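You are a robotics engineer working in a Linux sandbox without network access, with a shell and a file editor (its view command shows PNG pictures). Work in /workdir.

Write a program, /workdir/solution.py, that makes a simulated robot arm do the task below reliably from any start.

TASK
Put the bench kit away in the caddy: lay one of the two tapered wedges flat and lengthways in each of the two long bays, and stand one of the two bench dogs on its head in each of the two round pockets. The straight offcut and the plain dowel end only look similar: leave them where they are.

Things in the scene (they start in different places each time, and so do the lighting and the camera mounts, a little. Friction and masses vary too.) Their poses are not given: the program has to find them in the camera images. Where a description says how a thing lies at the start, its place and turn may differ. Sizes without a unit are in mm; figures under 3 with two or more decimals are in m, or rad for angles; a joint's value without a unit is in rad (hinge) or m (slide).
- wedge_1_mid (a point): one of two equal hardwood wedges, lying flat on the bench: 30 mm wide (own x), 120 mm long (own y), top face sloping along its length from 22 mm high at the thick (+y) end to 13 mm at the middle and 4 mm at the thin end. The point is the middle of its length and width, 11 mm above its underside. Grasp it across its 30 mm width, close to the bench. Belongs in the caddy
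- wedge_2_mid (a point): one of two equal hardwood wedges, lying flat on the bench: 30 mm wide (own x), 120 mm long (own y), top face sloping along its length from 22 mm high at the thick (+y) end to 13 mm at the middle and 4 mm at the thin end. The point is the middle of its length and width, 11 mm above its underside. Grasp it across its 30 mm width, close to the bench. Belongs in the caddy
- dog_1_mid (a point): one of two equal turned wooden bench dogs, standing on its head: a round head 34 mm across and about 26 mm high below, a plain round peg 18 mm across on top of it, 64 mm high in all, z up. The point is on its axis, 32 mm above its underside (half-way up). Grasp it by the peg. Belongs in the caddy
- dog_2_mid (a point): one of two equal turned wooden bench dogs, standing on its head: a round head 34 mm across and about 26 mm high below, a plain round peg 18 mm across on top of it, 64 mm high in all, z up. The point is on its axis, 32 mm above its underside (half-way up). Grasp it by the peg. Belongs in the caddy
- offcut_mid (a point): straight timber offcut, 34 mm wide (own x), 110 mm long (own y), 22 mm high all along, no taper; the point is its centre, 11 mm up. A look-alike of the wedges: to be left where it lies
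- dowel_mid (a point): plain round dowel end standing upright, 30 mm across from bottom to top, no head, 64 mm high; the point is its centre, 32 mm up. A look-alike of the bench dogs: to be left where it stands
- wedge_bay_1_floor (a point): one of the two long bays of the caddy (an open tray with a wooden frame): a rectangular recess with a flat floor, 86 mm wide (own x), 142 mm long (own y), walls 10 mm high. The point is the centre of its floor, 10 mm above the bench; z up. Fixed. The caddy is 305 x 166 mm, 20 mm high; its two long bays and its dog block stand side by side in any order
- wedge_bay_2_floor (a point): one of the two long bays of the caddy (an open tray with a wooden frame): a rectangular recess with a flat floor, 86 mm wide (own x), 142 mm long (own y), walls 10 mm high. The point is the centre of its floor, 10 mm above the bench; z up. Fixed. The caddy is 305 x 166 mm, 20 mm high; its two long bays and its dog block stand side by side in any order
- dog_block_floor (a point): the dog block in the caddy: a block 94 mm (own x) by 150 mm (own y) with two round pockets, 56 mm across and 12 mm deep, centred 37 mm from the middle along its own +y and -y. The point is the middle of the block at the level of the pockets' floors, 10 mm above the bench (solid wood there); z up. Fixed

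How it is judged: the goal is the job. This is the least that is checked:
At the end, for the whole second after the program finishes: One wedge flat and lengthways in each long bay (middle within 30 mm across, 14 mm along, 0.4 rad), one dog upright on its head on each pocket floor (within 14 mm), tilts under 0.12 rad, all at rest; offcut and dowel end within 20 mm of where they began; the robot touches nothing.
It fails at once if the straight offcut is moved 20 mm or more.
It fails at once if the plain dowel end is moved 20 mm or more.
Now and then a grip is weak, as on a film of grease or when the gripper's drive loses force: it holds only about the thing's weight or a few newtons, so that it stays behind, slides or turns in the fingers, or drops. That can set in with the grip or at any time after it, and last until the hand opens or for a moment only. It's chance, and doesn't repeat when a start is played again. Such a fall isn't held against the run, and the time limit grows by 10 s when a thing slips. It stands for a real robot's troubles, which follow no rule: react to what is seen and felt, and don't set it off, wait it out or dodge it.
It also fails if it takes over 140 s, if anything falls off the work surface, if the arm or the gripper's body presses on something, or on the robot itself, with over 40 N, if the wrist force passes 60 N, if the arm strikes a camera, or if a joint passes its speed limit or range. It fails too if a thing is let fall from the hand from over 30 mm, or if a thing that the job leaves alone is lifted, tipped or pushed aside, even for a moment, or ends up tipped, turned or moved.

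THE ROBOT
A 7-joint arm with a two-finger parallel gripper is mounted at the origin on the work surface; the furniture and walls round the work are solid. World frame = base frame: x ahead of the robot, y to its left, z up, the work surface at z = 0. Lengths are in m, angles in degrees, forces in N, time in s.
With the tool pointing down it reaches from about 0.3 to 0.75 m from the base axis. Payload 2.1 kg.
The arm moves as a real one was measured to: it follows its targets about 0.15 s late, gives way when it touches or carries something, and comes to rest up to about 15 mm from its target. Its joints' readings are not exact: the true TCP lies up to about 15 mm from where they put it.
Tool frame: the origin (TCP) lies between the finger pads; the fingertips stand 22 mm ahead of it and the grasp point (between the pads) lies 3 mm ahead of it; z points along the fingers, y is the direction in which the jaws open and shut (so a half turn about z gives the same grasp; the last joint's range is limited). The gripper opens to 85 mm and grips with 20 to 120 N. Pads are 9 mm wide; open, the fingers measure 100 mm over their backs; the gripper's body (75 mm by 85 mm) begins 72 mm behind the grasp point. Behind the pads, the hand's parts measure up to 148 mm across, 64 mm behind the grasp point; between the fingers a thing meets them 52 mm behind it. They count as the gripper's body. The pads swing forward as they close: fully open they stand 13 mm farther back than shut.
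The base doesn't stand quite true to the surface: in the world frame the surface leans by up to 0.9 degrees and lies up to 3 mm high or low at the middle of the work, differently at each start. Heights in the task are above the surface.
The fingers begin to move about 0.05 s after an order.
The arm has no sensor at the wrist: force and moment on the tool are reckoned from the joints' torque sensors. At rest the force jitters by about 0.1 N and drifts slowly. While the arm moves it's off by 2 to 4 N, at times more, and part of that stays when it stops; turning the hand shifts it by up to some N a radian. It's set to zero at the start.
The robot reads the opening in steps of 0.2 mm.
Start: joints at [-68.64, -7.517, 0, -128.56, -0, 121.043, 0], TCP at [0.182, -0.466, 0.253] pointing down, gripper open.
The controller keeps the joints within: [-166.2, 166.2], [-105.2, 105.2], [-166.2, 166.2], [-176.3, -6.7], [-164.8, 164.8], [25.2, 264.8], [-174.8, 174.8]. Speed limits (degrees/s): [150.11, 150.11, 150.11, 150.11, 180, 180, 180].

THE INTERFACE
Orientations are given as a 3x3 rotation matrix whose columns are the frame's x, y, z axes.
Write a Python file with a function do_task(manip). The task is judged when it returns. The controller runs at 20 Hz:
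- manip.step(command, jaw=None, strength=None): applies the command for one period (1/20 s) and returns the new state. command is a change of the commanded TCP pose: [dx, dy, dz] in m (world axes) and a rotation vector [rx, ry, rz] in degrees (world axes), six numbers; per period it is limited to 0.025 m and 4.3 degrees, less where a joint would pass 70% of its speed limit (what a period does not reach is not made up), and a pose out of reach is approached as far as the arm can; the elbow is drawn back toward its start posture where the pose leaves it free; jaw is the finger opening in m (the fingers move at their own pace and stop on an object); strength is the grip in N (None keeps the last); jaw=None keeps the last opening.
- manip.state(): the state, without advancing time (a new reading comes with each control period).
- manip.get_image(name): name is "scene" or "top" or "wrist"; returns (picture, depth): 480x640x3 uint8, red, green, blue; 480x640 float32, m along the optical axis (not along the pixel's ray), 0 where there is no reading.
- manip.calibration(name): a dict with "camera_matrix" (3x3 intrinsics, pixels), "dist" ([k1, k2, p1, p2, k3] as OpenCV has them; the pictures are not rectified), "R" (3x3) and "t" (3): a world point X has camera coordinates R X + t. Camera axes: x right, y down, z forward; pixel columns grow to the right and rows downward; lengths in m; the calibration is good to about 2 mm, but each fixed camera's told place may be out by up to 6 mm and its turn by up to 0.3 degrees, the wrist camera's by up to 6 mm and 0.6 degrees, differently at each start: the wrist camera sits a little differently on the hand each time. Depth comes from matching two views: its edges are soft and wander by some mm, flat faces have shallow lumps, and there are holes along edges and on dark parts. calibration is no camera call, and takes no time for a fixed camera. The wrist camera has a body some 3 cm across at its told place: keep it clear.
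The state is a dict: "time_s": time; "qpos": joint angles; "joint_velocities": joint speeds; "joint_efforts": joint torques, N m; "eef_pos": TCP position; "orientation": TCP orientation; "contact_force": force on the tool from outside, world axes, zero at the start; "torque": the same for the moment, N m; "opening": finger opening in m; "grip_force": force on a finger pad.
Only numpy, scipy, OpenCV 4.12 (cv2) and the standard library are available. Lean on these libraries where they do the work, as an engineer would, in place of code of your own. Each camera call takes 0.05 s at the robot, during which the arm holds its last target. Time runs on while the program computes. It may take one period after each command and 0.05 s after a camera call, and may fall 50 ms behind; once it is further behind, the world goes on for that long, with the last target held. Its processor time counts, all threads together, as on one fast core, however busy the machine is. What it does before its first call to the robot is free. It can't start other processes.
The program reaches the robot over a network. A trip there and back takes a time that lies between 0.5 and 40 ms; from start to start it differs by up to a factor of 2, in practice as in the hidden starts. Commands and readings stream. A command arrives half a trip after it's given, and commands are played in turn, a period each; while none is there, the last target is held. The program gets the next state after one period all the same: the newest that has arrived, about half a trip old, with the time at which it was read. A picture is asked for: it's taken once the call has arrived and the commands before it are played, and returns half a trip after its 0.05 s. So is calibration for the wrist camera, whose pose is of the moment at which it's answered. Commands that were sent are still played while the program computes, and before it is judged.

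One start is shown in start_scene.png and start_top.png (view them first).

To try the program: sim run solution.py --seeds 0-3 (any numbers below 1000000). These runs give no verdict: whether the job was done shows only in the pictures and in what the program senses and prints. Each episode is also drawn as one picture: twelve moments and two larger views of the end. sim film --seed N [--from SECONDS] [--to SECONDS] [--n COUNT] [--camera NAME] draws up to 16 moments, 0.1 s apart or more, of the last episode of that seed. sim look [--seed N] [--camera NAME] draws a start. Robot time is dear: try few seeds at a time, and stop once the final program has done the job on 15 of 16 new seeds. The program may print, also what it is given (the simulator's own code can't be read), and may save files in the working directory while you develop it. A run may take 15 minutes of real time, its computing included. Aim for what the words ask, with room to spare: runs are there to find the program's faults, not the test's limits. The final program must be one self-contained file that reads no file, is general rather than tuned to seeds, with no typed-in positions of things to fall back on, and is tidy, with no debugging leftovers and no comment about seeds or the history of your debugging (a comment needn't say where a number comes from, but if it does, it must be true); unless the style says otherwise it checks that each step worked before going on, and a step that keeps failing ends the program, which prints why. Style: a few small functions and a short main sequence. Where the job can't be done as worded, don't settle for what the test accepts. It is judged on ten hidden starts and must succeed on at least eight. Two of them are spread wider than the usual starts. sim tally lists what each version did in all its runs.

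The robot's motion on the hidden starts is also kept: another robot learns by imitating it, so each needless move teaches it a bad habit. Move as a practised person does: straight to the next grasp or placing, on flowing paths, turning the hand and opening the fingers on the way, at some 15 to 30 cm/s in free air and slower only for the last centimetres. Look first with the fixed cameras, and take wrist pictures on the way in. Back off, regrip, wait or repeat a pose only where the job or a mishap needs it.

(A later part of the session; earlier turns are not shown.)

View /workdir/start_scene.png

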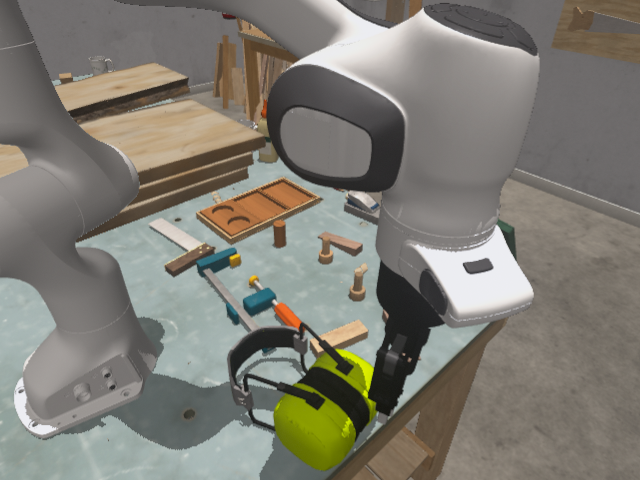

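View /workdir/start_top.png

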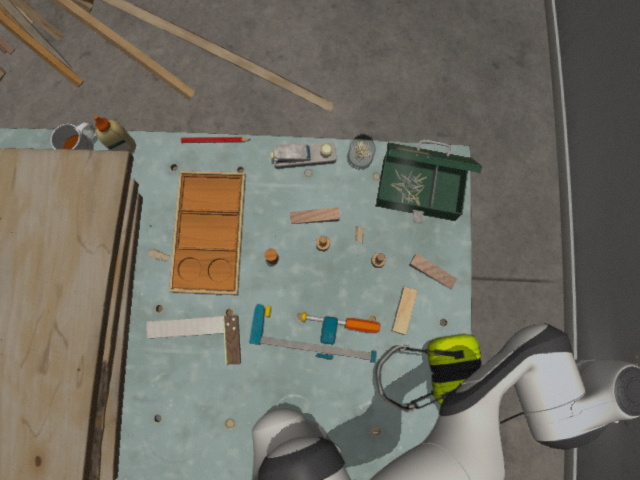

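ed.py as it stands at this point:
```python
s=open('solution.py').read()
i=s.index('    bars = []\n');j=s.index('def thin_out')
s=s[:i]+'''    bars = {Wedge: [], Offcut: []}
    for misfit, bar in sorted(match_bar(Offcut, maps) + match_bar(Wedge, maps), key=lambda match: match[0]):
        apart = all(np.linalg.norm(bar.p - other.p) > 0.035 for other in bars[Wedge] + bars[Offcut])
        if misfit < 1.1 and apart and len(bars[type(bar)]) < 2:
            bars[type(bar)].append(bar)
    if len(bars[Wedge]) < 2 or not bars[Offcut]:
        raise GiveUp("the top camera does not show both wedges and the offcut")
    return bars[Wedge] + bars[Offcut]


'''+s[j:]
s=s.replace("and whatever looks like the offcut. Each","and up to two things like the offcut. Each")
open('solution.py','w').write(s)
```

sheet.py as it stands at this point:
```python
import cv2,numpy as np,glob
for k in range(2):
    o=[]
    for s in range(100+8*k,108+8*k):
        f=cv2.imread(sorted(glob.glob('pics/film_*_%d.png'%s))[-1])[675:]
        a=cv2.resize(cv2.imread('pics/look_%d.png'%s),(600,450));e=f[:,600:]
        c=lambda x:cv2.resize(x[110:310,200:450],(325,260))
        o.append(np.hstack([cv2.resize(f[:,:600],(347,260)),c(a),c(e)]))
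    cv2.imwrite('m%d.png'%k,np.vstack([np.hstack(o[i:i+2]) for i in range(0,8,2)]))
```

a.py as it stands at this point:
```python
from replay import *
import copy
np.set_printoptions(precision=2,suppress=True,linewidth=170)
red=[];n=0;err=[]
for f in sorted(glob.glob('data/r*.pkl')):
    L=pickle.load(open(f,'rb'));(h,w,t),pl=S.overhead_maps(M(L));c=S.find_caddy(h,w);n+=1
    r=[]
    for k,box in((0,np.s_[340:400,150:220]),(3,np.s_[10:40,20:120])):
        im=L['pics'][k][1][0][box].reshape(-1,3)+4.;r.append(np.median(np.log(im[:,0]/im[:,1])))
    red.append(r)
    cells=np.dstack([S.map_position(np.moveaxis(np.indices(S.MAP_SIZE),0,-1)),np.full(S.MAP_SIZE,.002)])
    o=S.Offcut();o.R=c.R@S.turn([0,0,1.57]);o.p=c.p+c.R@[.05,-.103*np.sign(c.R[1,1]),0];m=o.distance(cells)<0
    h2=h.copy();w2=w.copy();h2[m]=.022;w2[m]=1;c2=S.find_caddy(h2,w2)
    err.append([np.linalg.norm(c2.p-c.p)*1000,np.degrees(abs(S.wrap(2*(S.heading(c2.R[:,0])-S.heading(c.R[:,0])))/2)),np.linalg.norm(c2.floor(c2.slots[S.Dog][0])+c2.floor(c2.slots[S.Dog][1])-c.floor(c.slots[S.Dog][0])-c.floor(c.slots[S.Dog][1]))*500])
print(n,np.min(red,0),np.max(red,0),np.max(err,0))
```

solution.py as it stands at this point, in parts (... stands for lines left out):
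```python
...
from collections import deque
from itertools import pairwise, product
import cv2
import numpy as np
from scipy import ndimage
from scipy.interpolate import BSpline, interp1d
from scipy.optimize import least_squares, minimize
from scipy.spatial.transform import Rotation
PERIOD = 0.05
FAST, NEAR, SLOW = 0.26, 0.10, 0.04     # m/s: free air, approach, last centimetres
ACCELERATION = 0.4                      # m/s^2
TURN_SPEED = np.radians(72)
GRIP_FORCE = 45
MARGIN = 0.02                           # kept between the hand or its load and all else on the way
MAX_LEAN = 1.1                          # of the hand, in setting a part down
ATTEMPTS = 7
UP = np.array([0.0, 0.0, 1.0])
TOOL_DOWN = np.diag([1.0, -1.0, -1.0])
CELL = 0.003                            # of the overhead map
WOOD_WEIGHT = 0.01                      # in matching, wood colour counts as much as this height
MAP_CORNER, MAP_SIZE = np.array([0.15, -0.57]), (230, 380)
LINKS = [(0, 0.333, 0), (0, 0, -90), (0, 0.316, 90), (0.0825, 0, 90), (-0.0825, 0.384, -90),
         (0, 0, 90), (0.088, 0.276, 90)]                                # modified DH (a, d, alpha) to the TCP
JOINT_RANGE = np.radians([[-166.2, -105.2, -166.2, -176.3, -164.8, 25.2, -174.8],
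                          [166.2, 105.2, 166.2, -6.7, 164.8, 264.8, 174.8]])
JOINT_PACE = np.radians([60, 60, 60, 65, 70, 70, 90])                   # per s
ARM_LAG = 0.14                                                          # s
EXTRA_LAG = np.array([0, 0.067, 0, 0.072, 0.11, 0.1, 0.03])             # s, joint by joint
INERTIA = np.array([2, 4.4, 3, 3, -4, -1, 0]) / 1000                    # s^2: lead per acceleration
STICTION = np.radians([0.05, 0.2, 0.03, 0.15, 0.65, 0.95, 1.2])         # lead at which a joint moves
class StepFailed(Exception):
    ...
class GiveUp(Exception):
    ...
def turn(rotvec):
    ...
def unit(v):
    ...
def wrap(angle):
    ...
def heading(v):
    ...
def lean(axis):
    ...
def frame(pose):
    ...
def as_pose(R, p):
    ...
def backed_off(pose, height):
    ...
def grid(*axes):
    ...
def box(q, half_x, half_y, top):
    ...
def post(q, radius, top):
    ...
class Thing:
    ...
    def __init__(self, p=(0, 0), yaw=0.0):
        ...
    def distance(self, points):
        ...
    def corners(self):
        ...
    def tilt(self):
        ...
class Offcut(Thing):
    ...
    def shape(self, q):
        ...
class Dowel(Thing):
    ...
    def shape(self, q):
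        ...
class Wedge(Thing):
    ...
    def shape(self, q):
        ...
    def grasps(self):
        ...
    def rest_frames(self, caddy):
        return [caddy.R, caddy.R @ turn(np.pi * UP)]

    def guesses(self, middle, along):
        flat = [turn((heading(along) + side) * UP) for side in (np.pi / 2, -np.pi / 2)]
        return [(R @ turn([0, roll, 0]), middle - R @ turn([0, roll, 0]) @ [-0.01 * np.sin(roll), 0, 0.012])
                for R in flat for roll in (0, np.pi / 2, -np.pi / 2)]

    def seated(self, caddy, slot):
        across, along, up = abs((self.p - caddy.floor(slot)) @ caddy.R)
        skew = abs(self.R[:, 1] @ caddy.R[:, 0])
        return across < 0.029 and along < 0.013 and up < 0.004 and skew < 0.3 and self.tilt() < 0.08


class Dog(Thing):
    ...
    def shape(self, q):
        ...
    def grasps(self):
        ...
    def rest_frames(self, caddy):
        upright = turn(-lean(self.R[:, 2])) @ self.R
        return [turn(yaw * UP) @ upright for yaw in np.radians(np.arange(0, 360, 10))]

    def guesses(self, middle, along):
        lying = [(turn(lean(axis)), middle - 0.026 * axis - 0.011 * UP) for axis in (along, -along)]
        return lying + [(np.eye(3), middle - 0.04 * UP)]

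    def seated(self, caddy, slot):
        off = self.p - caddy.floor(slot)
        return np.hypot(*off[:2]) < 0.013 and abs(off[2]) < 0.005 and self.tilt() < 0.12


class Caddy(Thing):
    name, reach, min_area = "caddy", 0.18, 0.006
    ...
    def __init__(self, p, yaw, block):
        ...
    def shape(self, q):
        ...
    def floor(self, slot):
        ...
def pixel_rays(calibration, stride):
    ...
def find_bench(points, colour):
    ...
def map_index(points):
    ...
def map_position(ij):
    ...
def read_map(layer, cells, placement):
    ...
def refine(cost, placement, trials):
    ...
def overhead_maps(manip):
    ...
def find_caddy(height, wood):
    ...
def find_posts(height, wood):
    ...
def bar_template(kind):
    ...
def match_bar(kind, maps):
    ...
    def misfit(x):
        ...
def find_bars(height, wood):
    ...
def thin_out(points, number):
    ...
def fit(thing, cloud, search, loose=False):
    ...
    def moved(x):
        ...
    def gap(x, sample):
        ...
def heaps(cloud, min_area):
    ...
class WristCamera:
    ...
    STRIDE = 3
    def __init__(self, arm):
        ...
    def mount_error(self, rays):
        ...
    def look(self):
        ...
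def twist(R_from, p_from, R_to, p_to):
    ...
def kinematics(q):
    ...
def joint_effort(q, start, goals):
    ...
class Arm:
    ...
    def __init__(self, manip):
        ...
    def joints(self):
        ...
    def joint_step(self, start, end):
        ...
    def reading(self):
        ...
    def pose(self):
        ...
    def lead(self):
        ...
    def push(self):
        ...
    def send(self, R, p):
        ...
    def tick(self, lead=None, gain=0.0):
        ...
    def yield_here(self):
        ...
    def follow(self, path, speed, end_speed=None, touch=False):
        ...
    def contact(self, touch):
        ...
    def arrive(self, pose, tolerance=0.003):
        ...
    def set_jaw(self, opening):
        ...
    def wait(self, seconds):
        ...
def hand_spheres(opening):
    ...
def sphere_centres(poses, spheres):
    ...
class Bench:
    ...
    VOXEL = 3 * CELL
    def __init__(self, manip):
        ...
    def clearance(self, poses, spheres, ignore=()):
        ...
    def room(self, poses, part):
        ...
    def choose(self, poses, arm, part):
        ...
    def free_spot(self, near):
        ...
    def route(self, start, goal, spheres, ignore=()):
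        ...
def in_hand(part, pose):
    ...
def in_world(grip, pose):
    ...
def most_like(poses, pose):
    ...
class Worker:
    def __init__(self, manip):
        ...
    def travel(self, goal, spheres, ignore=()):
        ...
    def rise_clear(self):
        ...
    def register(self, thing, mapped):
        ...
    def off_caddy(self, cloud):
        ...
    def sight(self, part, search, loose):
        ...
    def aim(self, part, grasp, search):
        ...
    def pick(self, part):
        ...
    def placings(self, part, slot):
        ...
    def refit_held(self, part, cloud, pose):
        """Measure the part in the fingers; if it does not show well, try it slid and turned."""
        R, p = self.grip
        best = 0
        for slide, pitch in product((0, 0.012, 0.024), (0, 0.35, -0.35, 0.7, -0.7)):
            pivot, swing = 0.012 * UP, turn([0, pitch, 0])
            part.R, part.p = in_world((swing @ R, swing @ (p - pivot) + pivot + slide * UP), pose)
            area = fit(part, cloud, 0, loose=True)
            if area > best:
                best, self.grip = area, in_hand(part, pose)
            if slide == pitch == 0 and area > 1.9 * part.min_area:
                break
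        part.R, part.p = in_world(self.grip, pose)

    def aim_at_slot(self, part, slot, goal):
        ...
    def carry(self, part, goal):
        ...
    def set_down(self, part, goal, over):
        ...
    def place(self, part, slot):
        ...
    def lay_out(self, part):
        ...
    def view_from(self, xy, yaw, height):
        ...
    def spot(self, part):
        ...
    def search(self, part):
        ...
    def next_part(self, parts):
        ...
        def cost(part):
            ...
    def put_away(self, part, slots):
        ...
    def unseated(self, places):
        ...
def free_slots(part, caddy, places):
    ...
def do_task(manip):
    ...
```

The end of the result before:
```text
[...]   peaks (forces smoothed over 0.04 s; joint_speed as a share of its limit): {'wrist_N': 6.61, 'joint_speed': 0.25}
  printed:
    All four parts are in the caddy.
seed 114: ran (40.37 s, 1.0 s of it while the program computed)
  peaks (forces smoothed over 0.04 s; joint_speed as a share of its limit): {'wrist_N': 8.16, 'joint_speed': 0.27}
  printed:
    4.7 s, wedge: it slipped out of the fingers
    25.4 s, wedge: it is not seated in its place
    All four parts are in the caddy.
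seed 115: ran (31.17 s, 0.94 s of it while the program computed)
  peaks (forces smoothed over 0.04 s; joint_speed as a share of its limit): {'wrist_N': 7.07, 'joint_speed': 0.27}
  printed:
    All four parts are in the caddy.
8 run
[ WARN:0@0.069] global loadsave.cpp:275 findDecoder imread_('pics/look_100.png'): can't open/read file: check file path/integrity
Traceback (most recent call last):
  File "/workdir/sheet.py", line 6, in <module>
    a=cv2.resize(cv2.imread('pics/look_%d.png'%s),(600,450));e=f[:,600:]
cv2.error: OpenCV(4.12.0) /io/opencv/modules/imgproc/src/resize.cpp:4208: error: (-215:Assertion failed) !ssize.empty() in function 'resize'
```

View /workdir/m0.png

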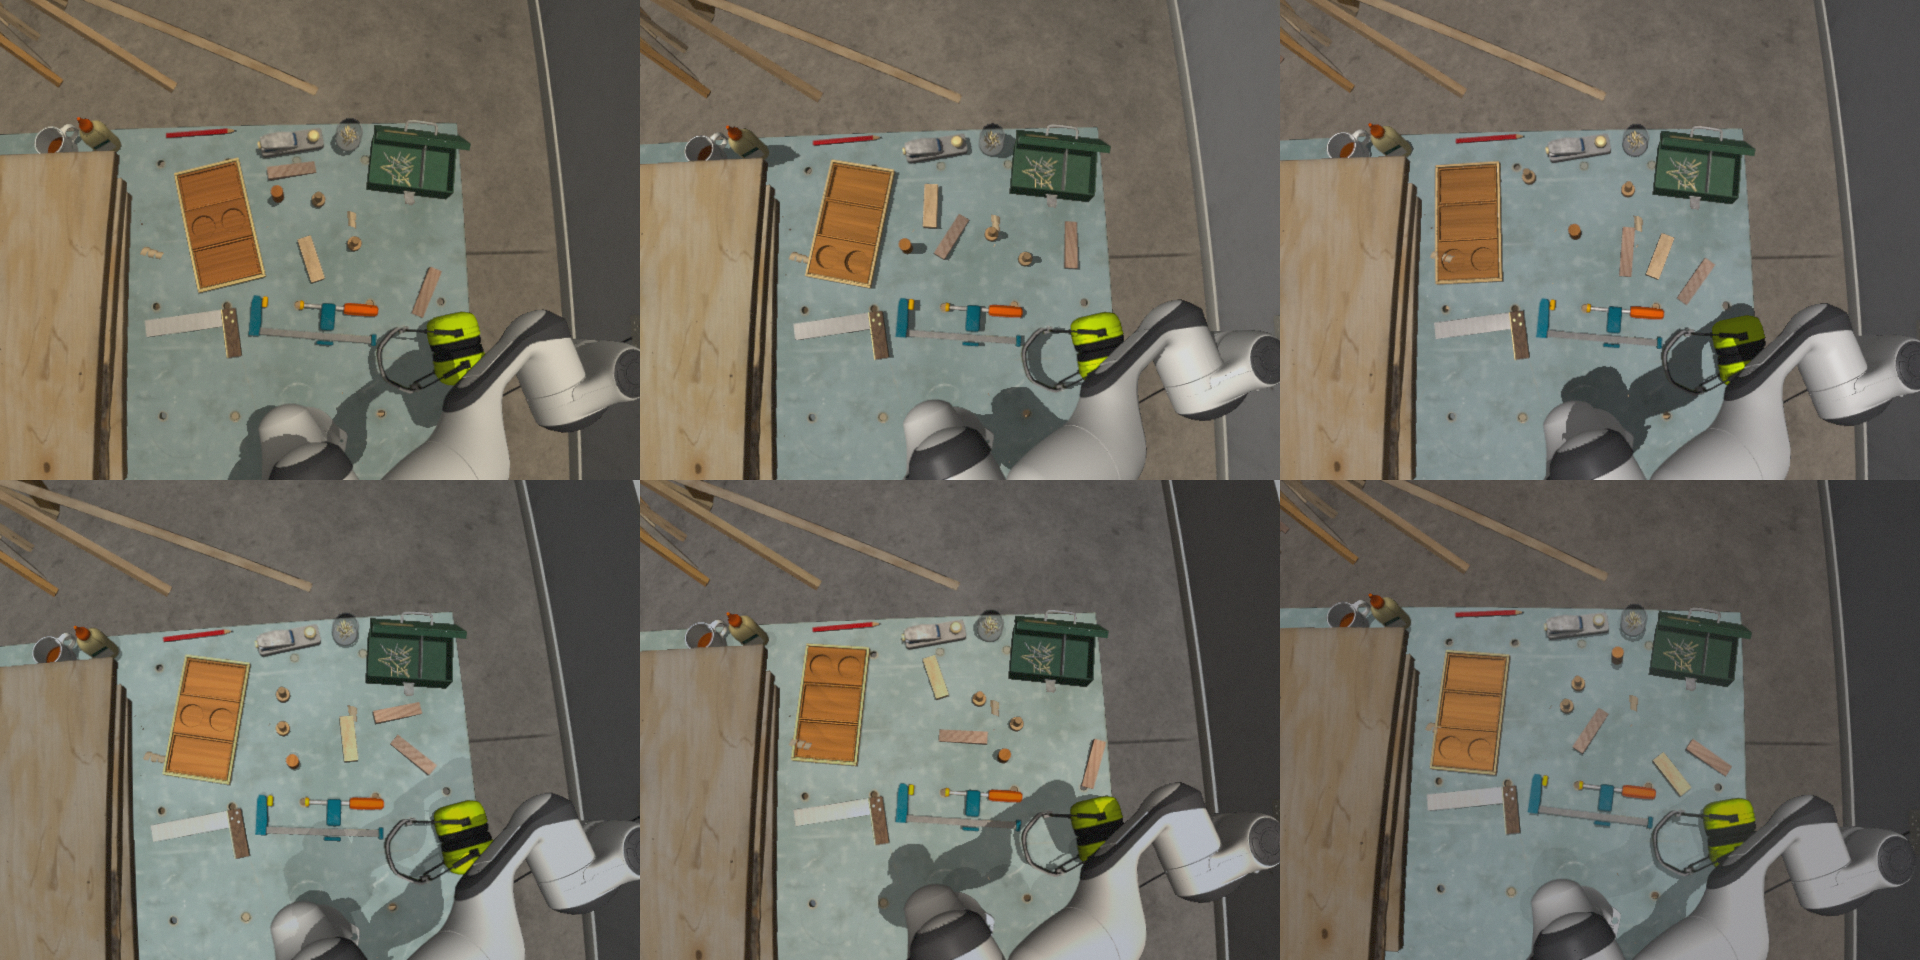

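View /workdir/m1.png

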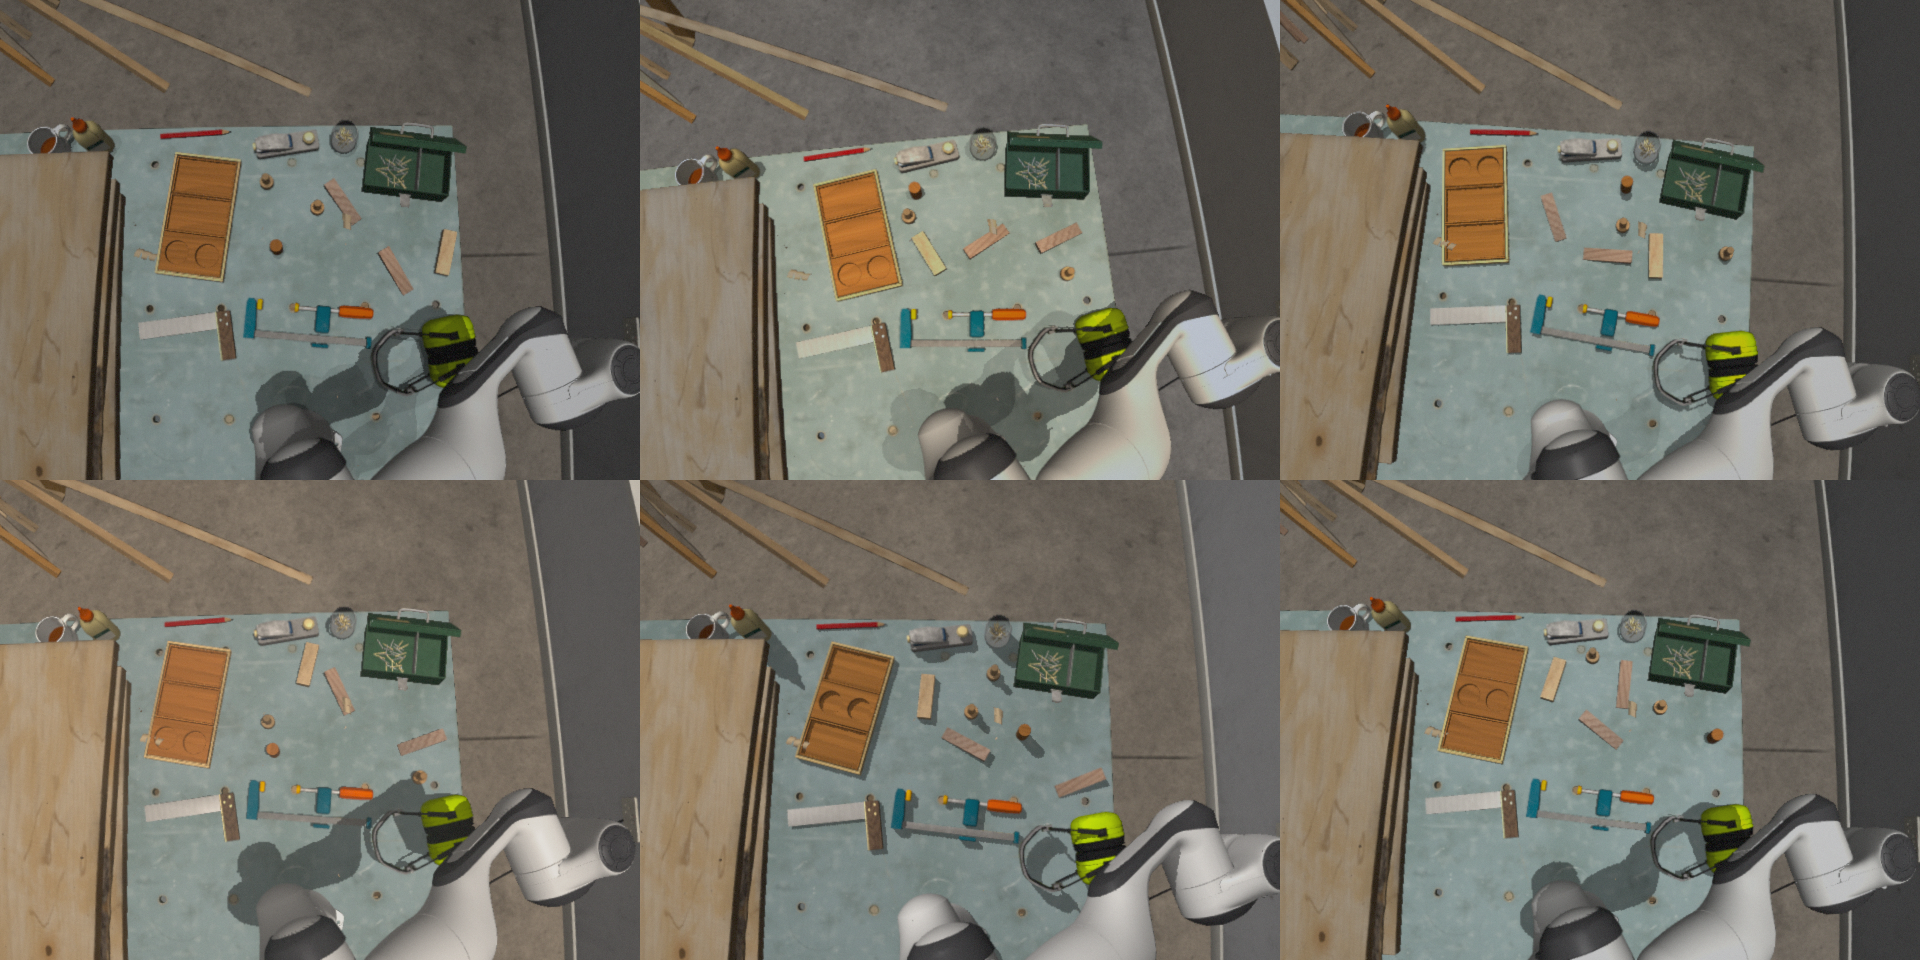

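```bash
cd /workdir; L=$(ls -tr pics/look_*|tail -16); echo $L; sed -i "s#cv2.imread('pics/look_%d.png'%s)#cv2.imread(sys.argv[s-99])#; s/^import cv2/import sys,cv2/" sheet.py; python3 sheet.py $L; sim film --seed 114 --from 20.5 --to 28 --n 16 --camera wrist
```

View /workdir/m0.png

View /workdir/m1.png

```text
pics/look_13.png pics/look_14.png pics/look_15.png pics/look_16.png pics/look_17.png pics/look_18.png pics/look_19.png pics/look_20.png pics/look_21.png pics/look_22.png pics/look_23.png pics/look_24.png pics/look_25.png pics/look_26.png pics/look_27.png pics/look_28.png
picture: /workdir/pics/part_1_114.png
```

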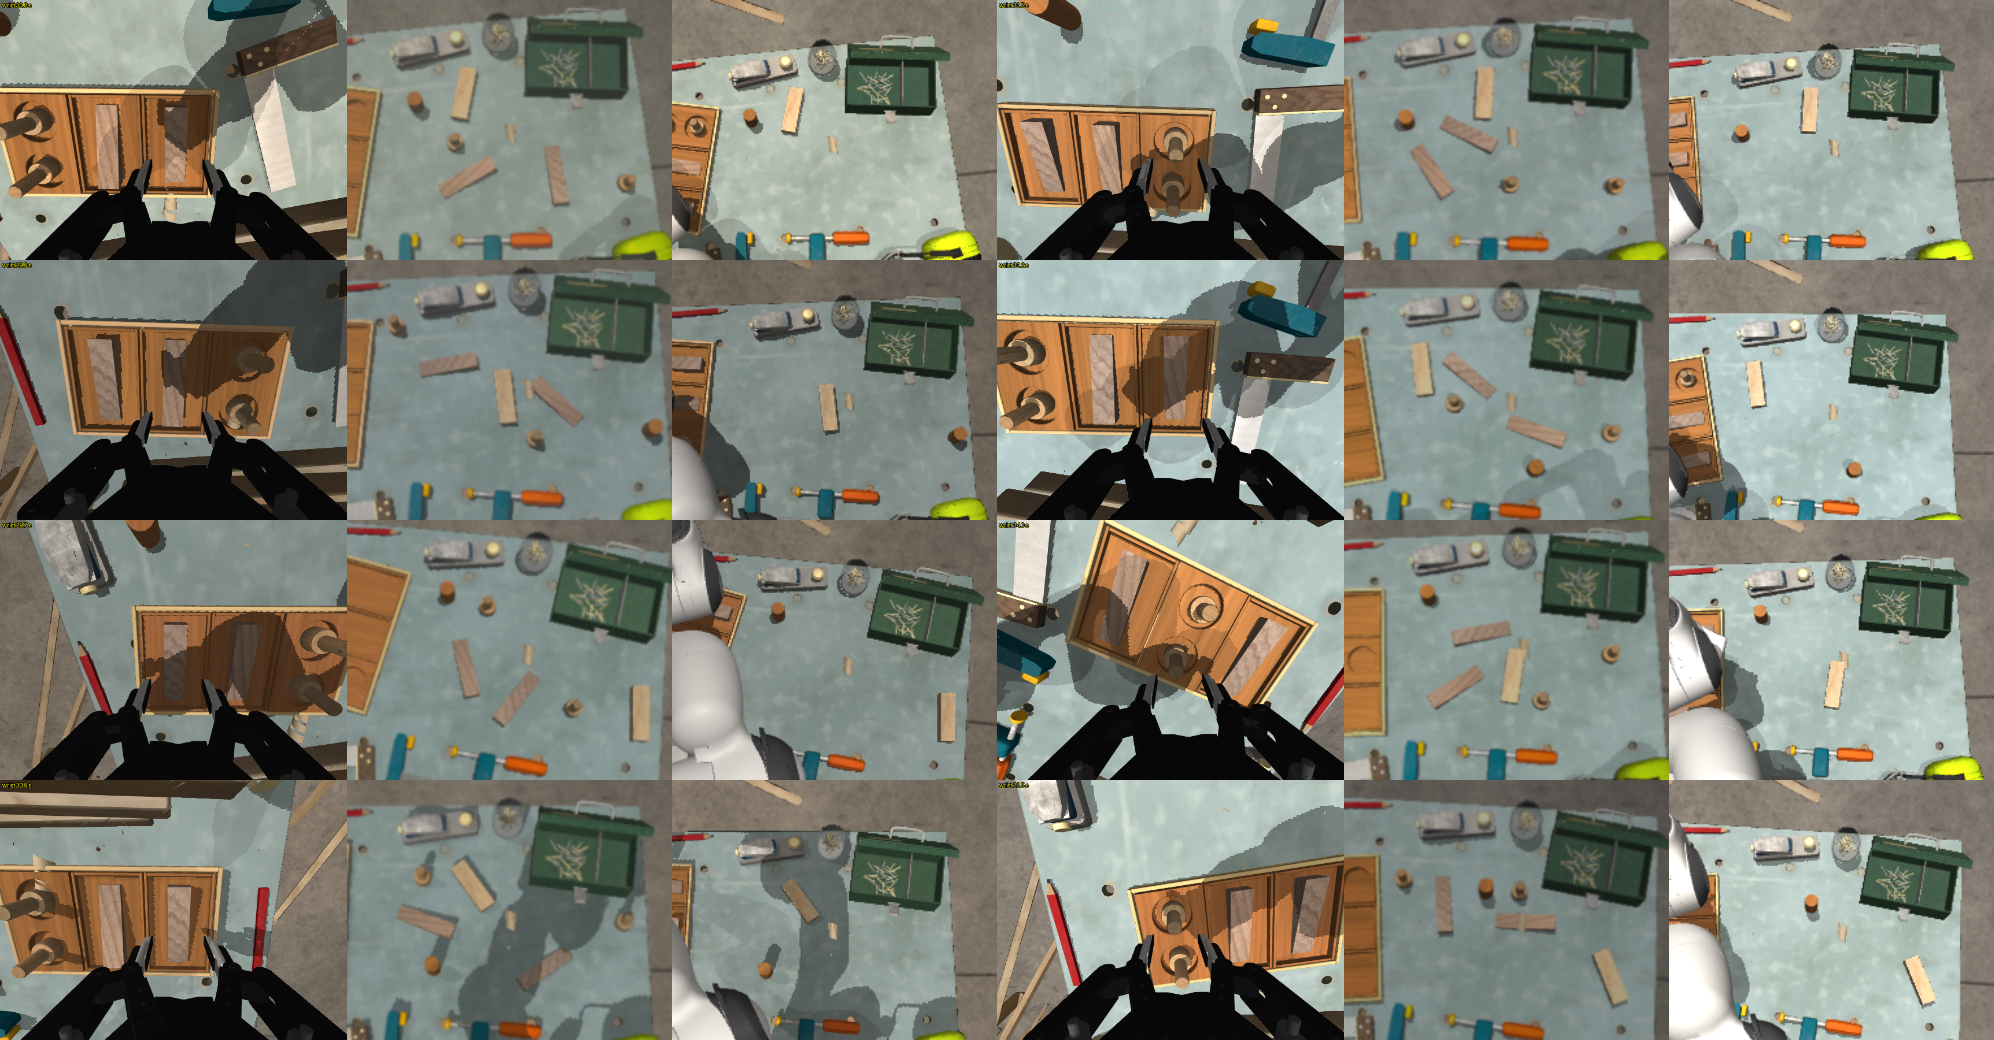

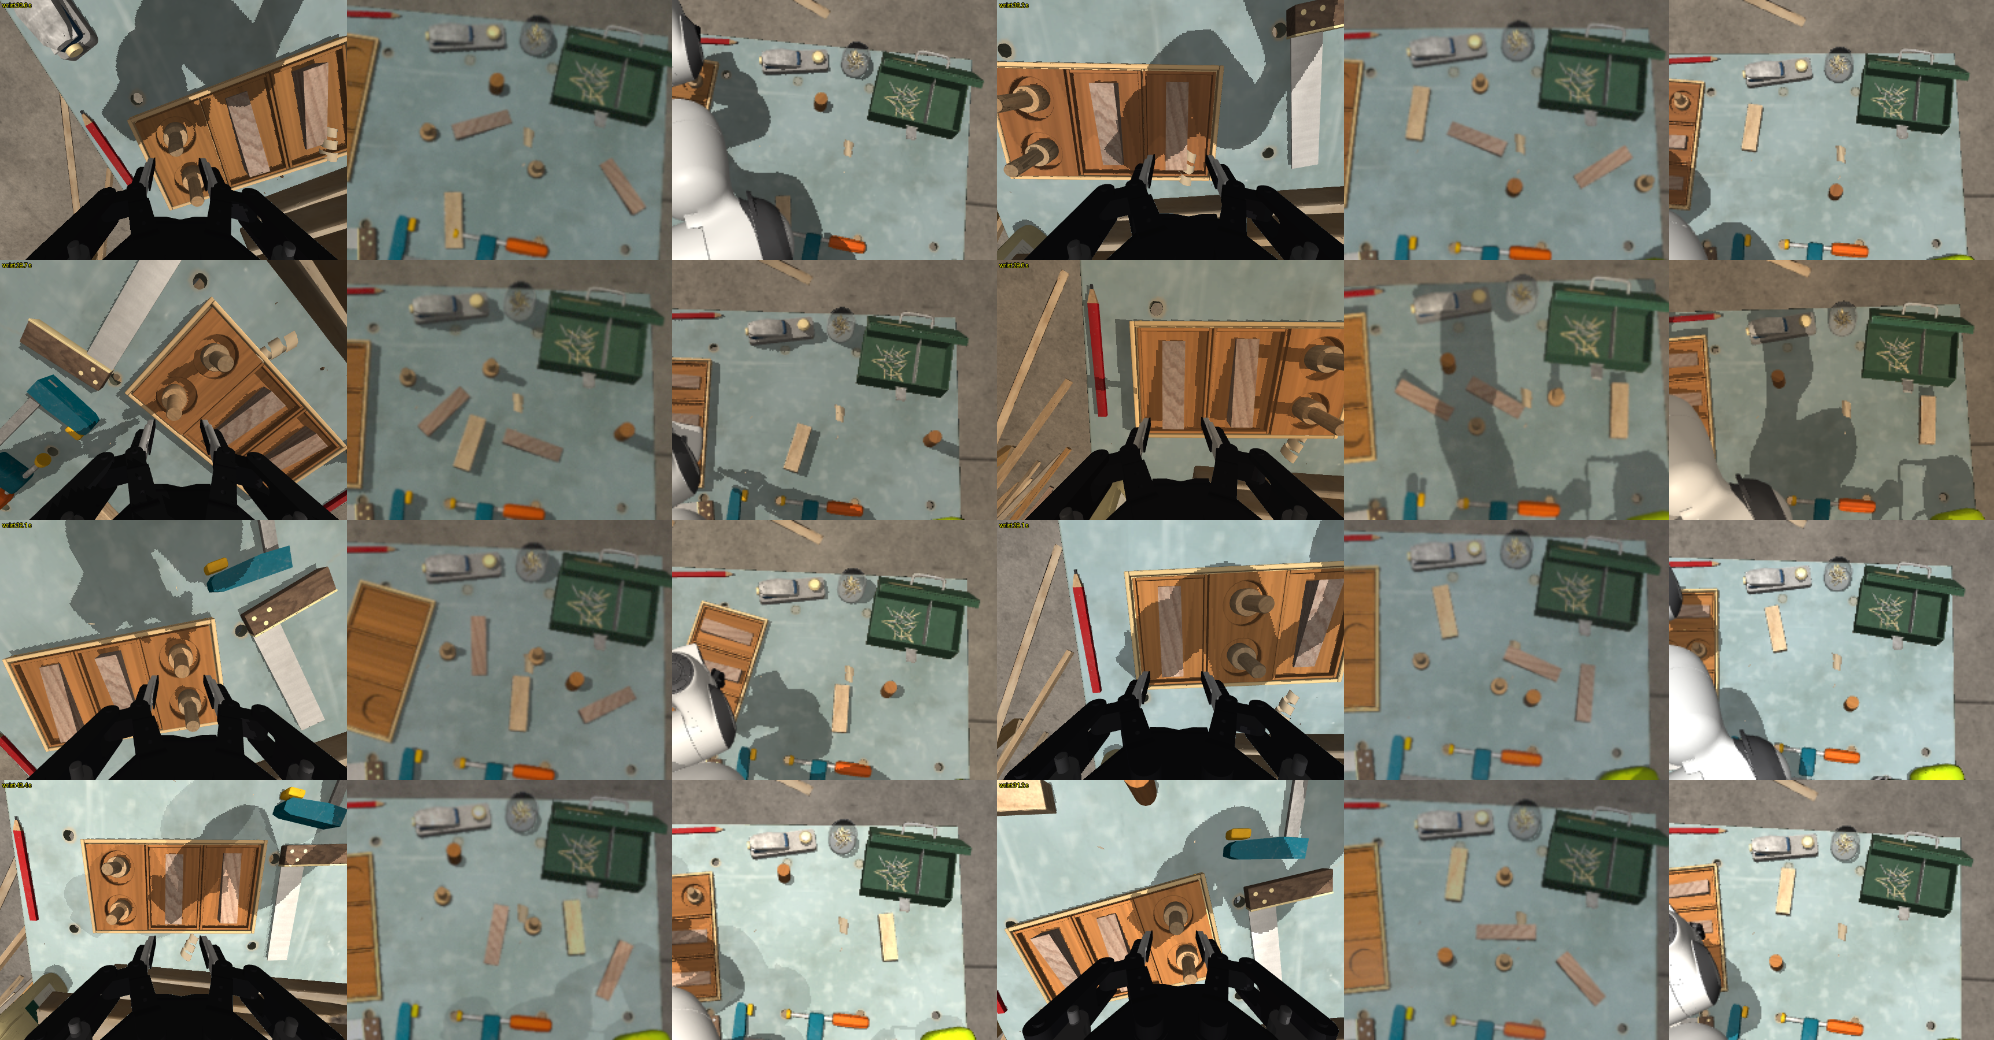

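View /workdir/pics/part_1_114.png

```bash
cd /workdir; sim tally | tail -8; grep -n -i 'seed\|debug\|open(\|quality' solution.py; wc -l solution.py
```

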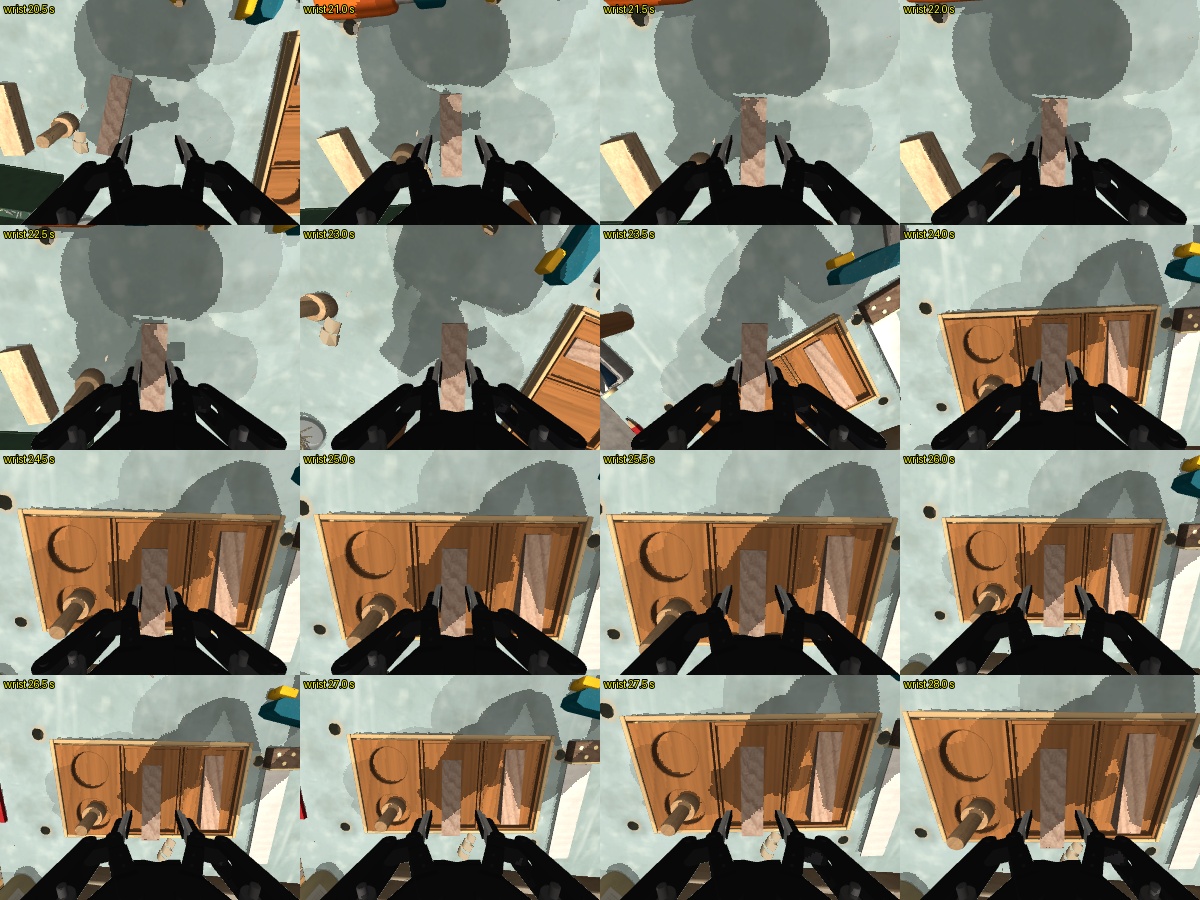

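```text
version 9, dev.py: 6 runs, on seeds 12-17; peak wrist force 8 N, highest fall 8 mm, largest shift of a thing to be left alone 0 mm
version 10, dev.py: 1 runs, on seeds 15; peak wrist force 7 N, highest fall 0 mm, largest shift of a thing to be left alone 0 mm
version 11, dev.py: 2 runs, on seeds 15,18; peak wrist force 9 N, highest fall 0 mm, largest shift of a thing to be left alone 0 mm
version 12, dev.py: 3 runs, on seeds 19-21; peak wrist force 9 N, highest fall 0 mm, largest shift of a thing to be left alone 0 mm
version 13, devi.py: 3 runs, on seeds 22-24; peak wrist force 8 N, highest fall 50 mm, largest shift of a thing to be left alone 0 mm
version 14, devi.py: 2 runs, on seeds 22-23; peak wrist force 8 N, highest fall 43 mm, largest shift of a thing to be left alone 0 mm
version 15, devi.py: 4 runs, on seeds 23,25-27; peak wrist force 11 N, highest fall 50 mm, largest shift of a thing to be left alone 0 mm
version 16, solution.py as it stands: 16 runs, on seeds 100-115; peak wrist force 9 N, highest fall 1 mm, largest shift of a thing to be left alone 0 mm
1019 solution.py
```

```bash
cd /workdir; cp solution.py prev.py; cat > ed.py <<'E'
s=open('solution.py').read()
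def rep(a,b):
    global s
    assert s.count(a)==1,a
    s=s.replace(a,b)
rep('''    def seated(self, caddy, slot):
        across''','''    def match_thin_end(self, cloud):
        """With the thick end hidden, a fit can slide along the slope: pin it by the thin end."""
        on_it = cloud[abs(self.distance(cloud[:, :3])) < 0.002, :3]
        slide = np.percentile((on_it - self.p) @ self.R[:, 1], 0.5) + 0.0595
        self.p = self.p + self.R @ [0, slide, 0.15 * slide]

    def seated(self, caddy, slot):
        across''')
rep('''            if area > best:
                best, self.grip''','''            if area > best:
                if type(part) is Wedge and R[0, 1] > 0:     # thin end towards the camera
                    part.match_thin_end(cloud)
                best, self.grip''')
open('solution.py','w').write(s)
E
python3 ed.py; cat > a.py <<'E'
import pickle,glob,numpy as np,solution as S,prev as P
np.set_printoptions(precision=1,suppress=True,linewidth=170)
for f in sorted(glob.glob('data/r*.pkl')):
  L=pickle.load(open(f,'rb'));last=None
  for n,R,p,bl,se,cl in L.get('fits',[]):
    if n=='wedge' and .04<p[2]<.11 and se<=.005 and last=='caddy' and R[2,2]>.99:
        q=(cl[:,:3]-p)@R;on=q[(abs(q[:,0])<.012)&(abs(q[:,2]-.013-.15*q[:,1])<.003)&(abs(q[:,1])<.08),1]
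        if len(on)>100 and on.max()<.055:
            yaw=S.heading(R[:,1]);pose=np.r_[p+R@[0,.013,.025],yaw,0,0];out=[]
            for M in(P,S):
              for sl in(0,-.012,.008):
                for ma in(.0012,.003)[:2 if sl==0 else 1]:
                  part=M.Wedge();part.R,part.p=R,p+R@[0,sl,0];w=M.Worker.__new__(M.Worker);w.grip=M.in_hand(part,pose)
                  if ma>.002:
                      of=M.fit;M.fit=lambda *a,**k:of(*a,**k)*.5
                  w.refit_held(part,cl[cl[:,2]>.026],pose)
                  if ma>.002:M.fit=of
                  out.append((part.p-p)@R[:,1]*1000)
            print(np.array([on.min(),on.max()])*1000,'old',np.array(out[:4]),'new',np.array(out[4:]))
    last=n
E
python3 a.py; for s in $(seq 300 335); do sim look --seed $s --camera top >/dev/null; done; python3 - <<'E'
import cv2,glob,os,numpy as np
F=sorted(glob.glob('pics/look_*'),key=os.path.getmtime)[-36:];o=[]
for i,f in enumerate(F):
    a=cv2.imread(f)[120:340,130:480].copy();cv2.putText(a,str(300+i),(2,215),0,.6,(0,0,255),2);o.append(a)
cv2.imwrite('v.png',np.vstack([np.hstack(o[i:i+6]) for i in range(0,36,6)]))
E
```

View /workdir/v.png

```text
[-71.4  48.8] old [-11.1 -11.1 -11.3  -6. ] new [-11.8 -11.8 -11.8  -7.9]
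[-58.5  48.9] old [-0.2 -0.2  1.8  1.8] new [1.1 1.1 1.2 1.1]
```

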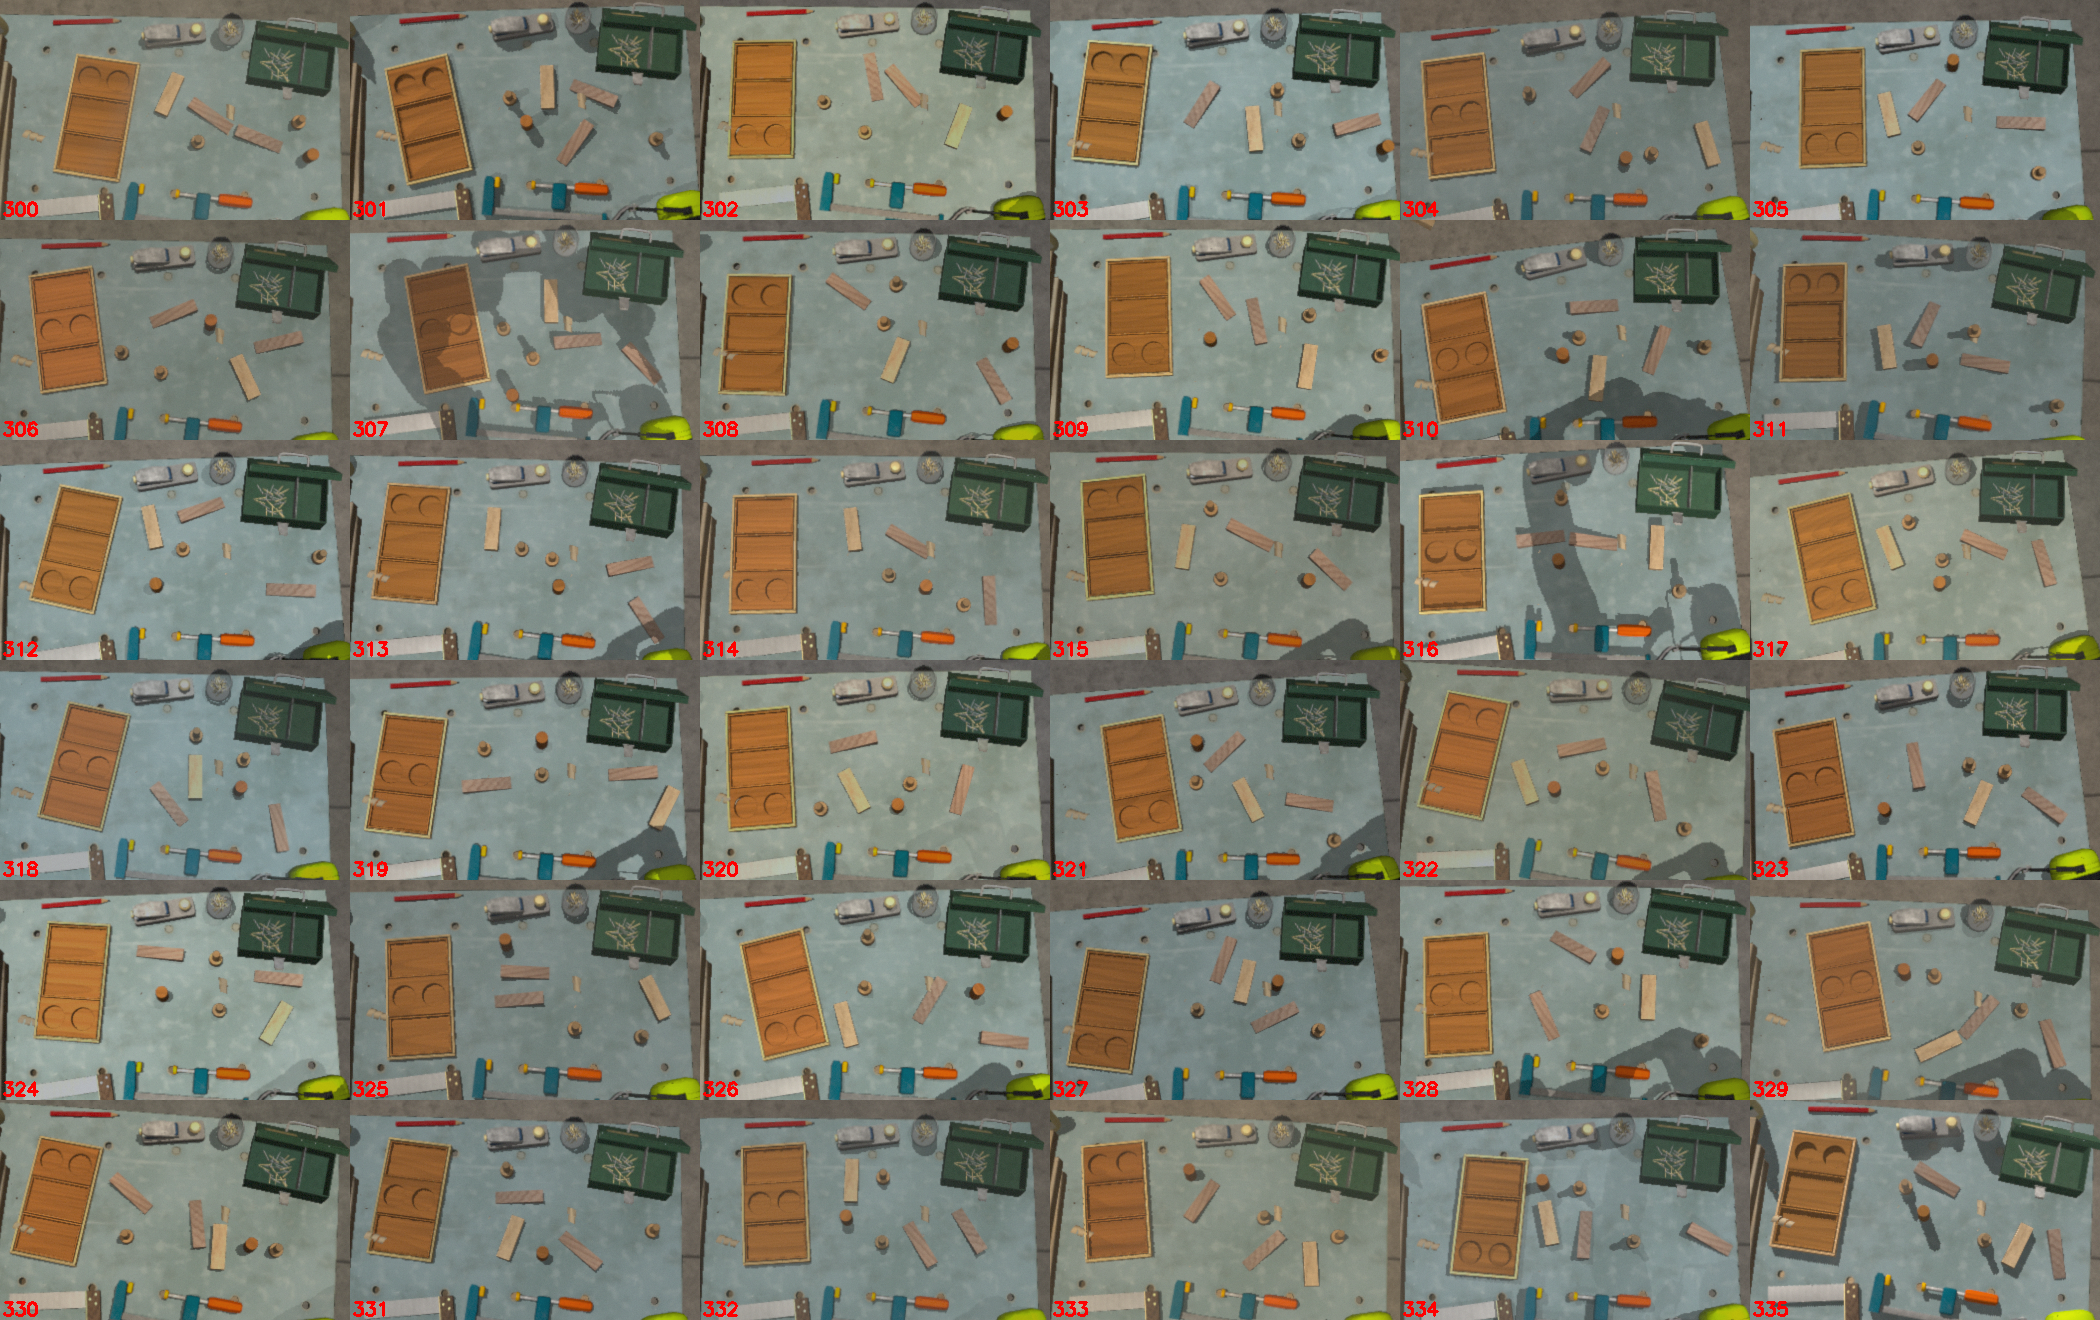

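```bash
cd /workdir; cat > ed.py <<'E'
s=open('solution.py').read()
i=s.index('    def match_thin_end');j=s.index('    def seated',i)
s=s[:i]+'''    def match_end(self, cloud, end):
        """With one end hidden a fit can slide along the slope: pin it by the end in view (+1 thick, -1 thin)."""
        on_it = cloud[abs(self.distance(cloud[:, :3])) < 0.002, :3]
        slide = end * (np.percentile(end * (on_it - self.p) @ self.R[:, 1], 99.5) - 0.0595)
        self.p = self.p + self.R @ [0, slide, 0.15 * slide]

'''+s[j:]
s=s.replace('''                if type(part) is Wedge and R[0, 1] > 0:     # thin end towards the camera
                    part.match_thin_end(cloud)
''','''                if type(part) is Wedge:
                    part.match_end(cloud, -np.sign(R[0, 1]))        # the camera is on the tool's -x side
''')
open('solution.py','w').write(s)
E
python3 ed.py; cat prev.py tail.py > dev.py; sim run dev.py --seeds 114 | grep -v drawn; grep -h 'wedge' $(ls -t data/r*.txt|head -1) | cut -c1-130
cat > a.py <<'E'
import pickle,glob,numpy as np,solution as S,prev as P
np.set_printoptions(precision=1,suppress=True,linewidth=170)
for f in sorted(glob.glob('data/r*.pkl'))[-14:]:
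  L=pickle.load(open(f,'rb'));last=None
  for n,R,p,bl,se,cl in L.get('fits',[]):
    if n=='wedge' and .04<p[2]<.11 and se<=.005 and last=='caddy' and R[2,2]>.99:
        q=(cl[:,:3]-p)@R;m=(abs(q[:,0])<.012)&(abs(q[:,2]-.013-.15*q[:,1])<.003)&(abs(q[:,1])<.08);on=q[m,1]
        if len(on)>100:
            t=np.polyfit(on,cl[m,3]**.5,1)[0]   # nearer end has the smaller pixel footprint
            yaw=S.heading(R[:,1])+(np.pi if t<0 else 0);pose=np.r_[p+R@[0,.013,.025],yaw,0,0];out=[]
            for M in(P,S):
              for half in(1,.5):
                  part=M.Wedge();part.R,part.p=R,p;w=M.Worker.__new__(M.Worker);w.grip=M.in_hand(part,pose)
                  of=M.fit;M.fit=lambda *a,**k:of(*a,**k)*half
                  w.refit_held(part,cl[cl[:,2]>.026],pose);M.fit=of
                  out.append((part.p-p)@R[:,1]*1000)
            print('thick' if t<0 else 'thin ',np.array([on.min(),on.max()])*1000,'old',np.array(out[:2]),'new',np.array(out[2:]))
    last=n
E
python3 a.py
```

```text
seed 114: ran (30.39 s, 0.97 s of it while the program computed)
  peaks (forces smoothed over 0.04 s; joint_speed as a share of its limit): {'wrist_N': 7.41, 'joint_speed': 0.27}
  printed:
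    All four parts are in the caddy.
    /workdir/data/r23293036 t=29.0
    clear {'wedge': '46@5.5', 'offcut': '20@3.5', 'bench dog': '22@17.7', 'dowel end': '28@11.3', 'static': '40@5.9'}
    [' wedge True [-1.1 -0.9  0.2] tilt 0.2', ' dog True [-0.7 -1.  -0.5] tilt 0.5', ' wedge True [0.5 1.9 0.2] tilt 0.3', ' dog True [-0.7 -1.1 -0.4] tilt 0.2']
1 run
1.04 choose wedge [ 407.  -313.8   25.   -24.9    0.    -0. ]
2.75   fit wedge OK 0 0.00 p [ 405.7 -307.     0. ] d [10.5  1.4  0. ] dr [0.  0.  1.8] tilt 0.0
3.15   fit wedge OK 0 0.00 p [ 395.9 -309.9    0. ] d [ 0.7 -1.6  0. ] dr [ 0.   0.  -0.8] tilt 0.0
4.15 choose wedge [379.7 260.4  36.6  95.7  -0.2  -0.2]
6.95   fit wedge OK 0 0.00 p [380.8 214.9  68.4] d [0.9 1.9 0.1] dr [0.2 0.5 0.2] tilt 1.1
8.41   fit wedge OK 0 0.00 p [380.5 244.5  10.2] d [-0.5  0.3 -1.8] dr [0.3 0.2 0.7] tilt 0.2
8.41 seated wedge True [-1.1 -0.9  0.2] tilt 0.2
14.62 choose wedge [455.8 -67.7  25.   -8.5   0.   -0. ]
16.68   fit wedge OK 0 0.00 p [465.8 -69.6   0. ] d [-0.9 -0.3  0. ] dr [ 0.   0.  -0.5] tilt 0.0
17.02   fit wedge OK 0 0.00 p [465.4 -69.7   0. ] d [-1.3 -0.4  0. ] dr [ 0.   0.  -0.8] tilt 0.0
18.02 choose wedge [479.2 246.9  35.8  96.9  -0.2   0.1]
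19.93   fit wedge OK 0 0.00 p [473.1 218.4  64.1] d [-1.2  0.  -0.2] dr [0.2 0.1 0.2] tilt 0.6
21.23   fit wedge OK 0 0.00 p [479.2 259.4  10.2] d [ 1.   3.  -2.2] dr [0.4 0.2 0.9] tilt 0.3
21.23 seated wedge True [0.5 1.9 0.2] tilt 0.3
thin  [-57.4  62.3] old [2.5 2.5] new [2.3 2.3]
thick [-61.5  59.3] old [-1. -1.] new [-0.2 -0.2]
thin  [-57.2  60.5] old [3.1 3.1] new [2.4 2.4]
thin  [-58.5  48.9] old [-0.2 -0.2] new [1.1 1.1]
thin  [-58.4  59.5] old [1.7 1.7] new [1.3 1.3]
thick [-61.8  59.2] old [-1.6 -1.6] new [-0.6 -0.6]
thin  [-58.4  61.3] old [2.4 1.7] new [2.  1.8]
thick [-67.5  59.7] old [-0.5 -0.5] new [0.3 0.3]
thin  [-59.1  59.2] old [1. 1.] new [0.6 0.6]
thin  [-56.4  61.7] old [1.7 2.4] new [3.  3.1]
thin  [-59.5  58.9] old [0.7 0.7] new [0.2 0.2]
thick [-51.8  58.2] old [-1.8 -1.8] new [-0.9 -0.9]
thin  [-62.9  56.3] old [-3.  -2.9] new [-3.3 -3.3]
thin  [-59.1  60.2] old [0.9 0.7] new [0.3 0.4]
thin  [-57.2  62.7] old [2.8 2.8] new [2.3 2.3]
thin  [-58.8  58.7] old [-0.9 -0.9] new [0.5 0.5]
thick [-46.5  58.8] old [-1.7 -1.7] new [-0.9 -0.9]
thin  [-59.4  60.7] old [1.7 1.7] new [1.2 1.2]
thick [-63.1  59.3] old [-1. -1.] new [-0. -0.]
thin  [-59.4  60.5] old [1.1 1.1] new [0.4 0.4]
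thick [-60.2  60.6] old [0.7 0.7] new [1.5 1.5]
thin  [-58.   61.7] old [1.9 1.9] new [2.7 2.7]
thin  [-57.8  49.1] old [-0.1 -0.1] new [2.4 2.4]
```

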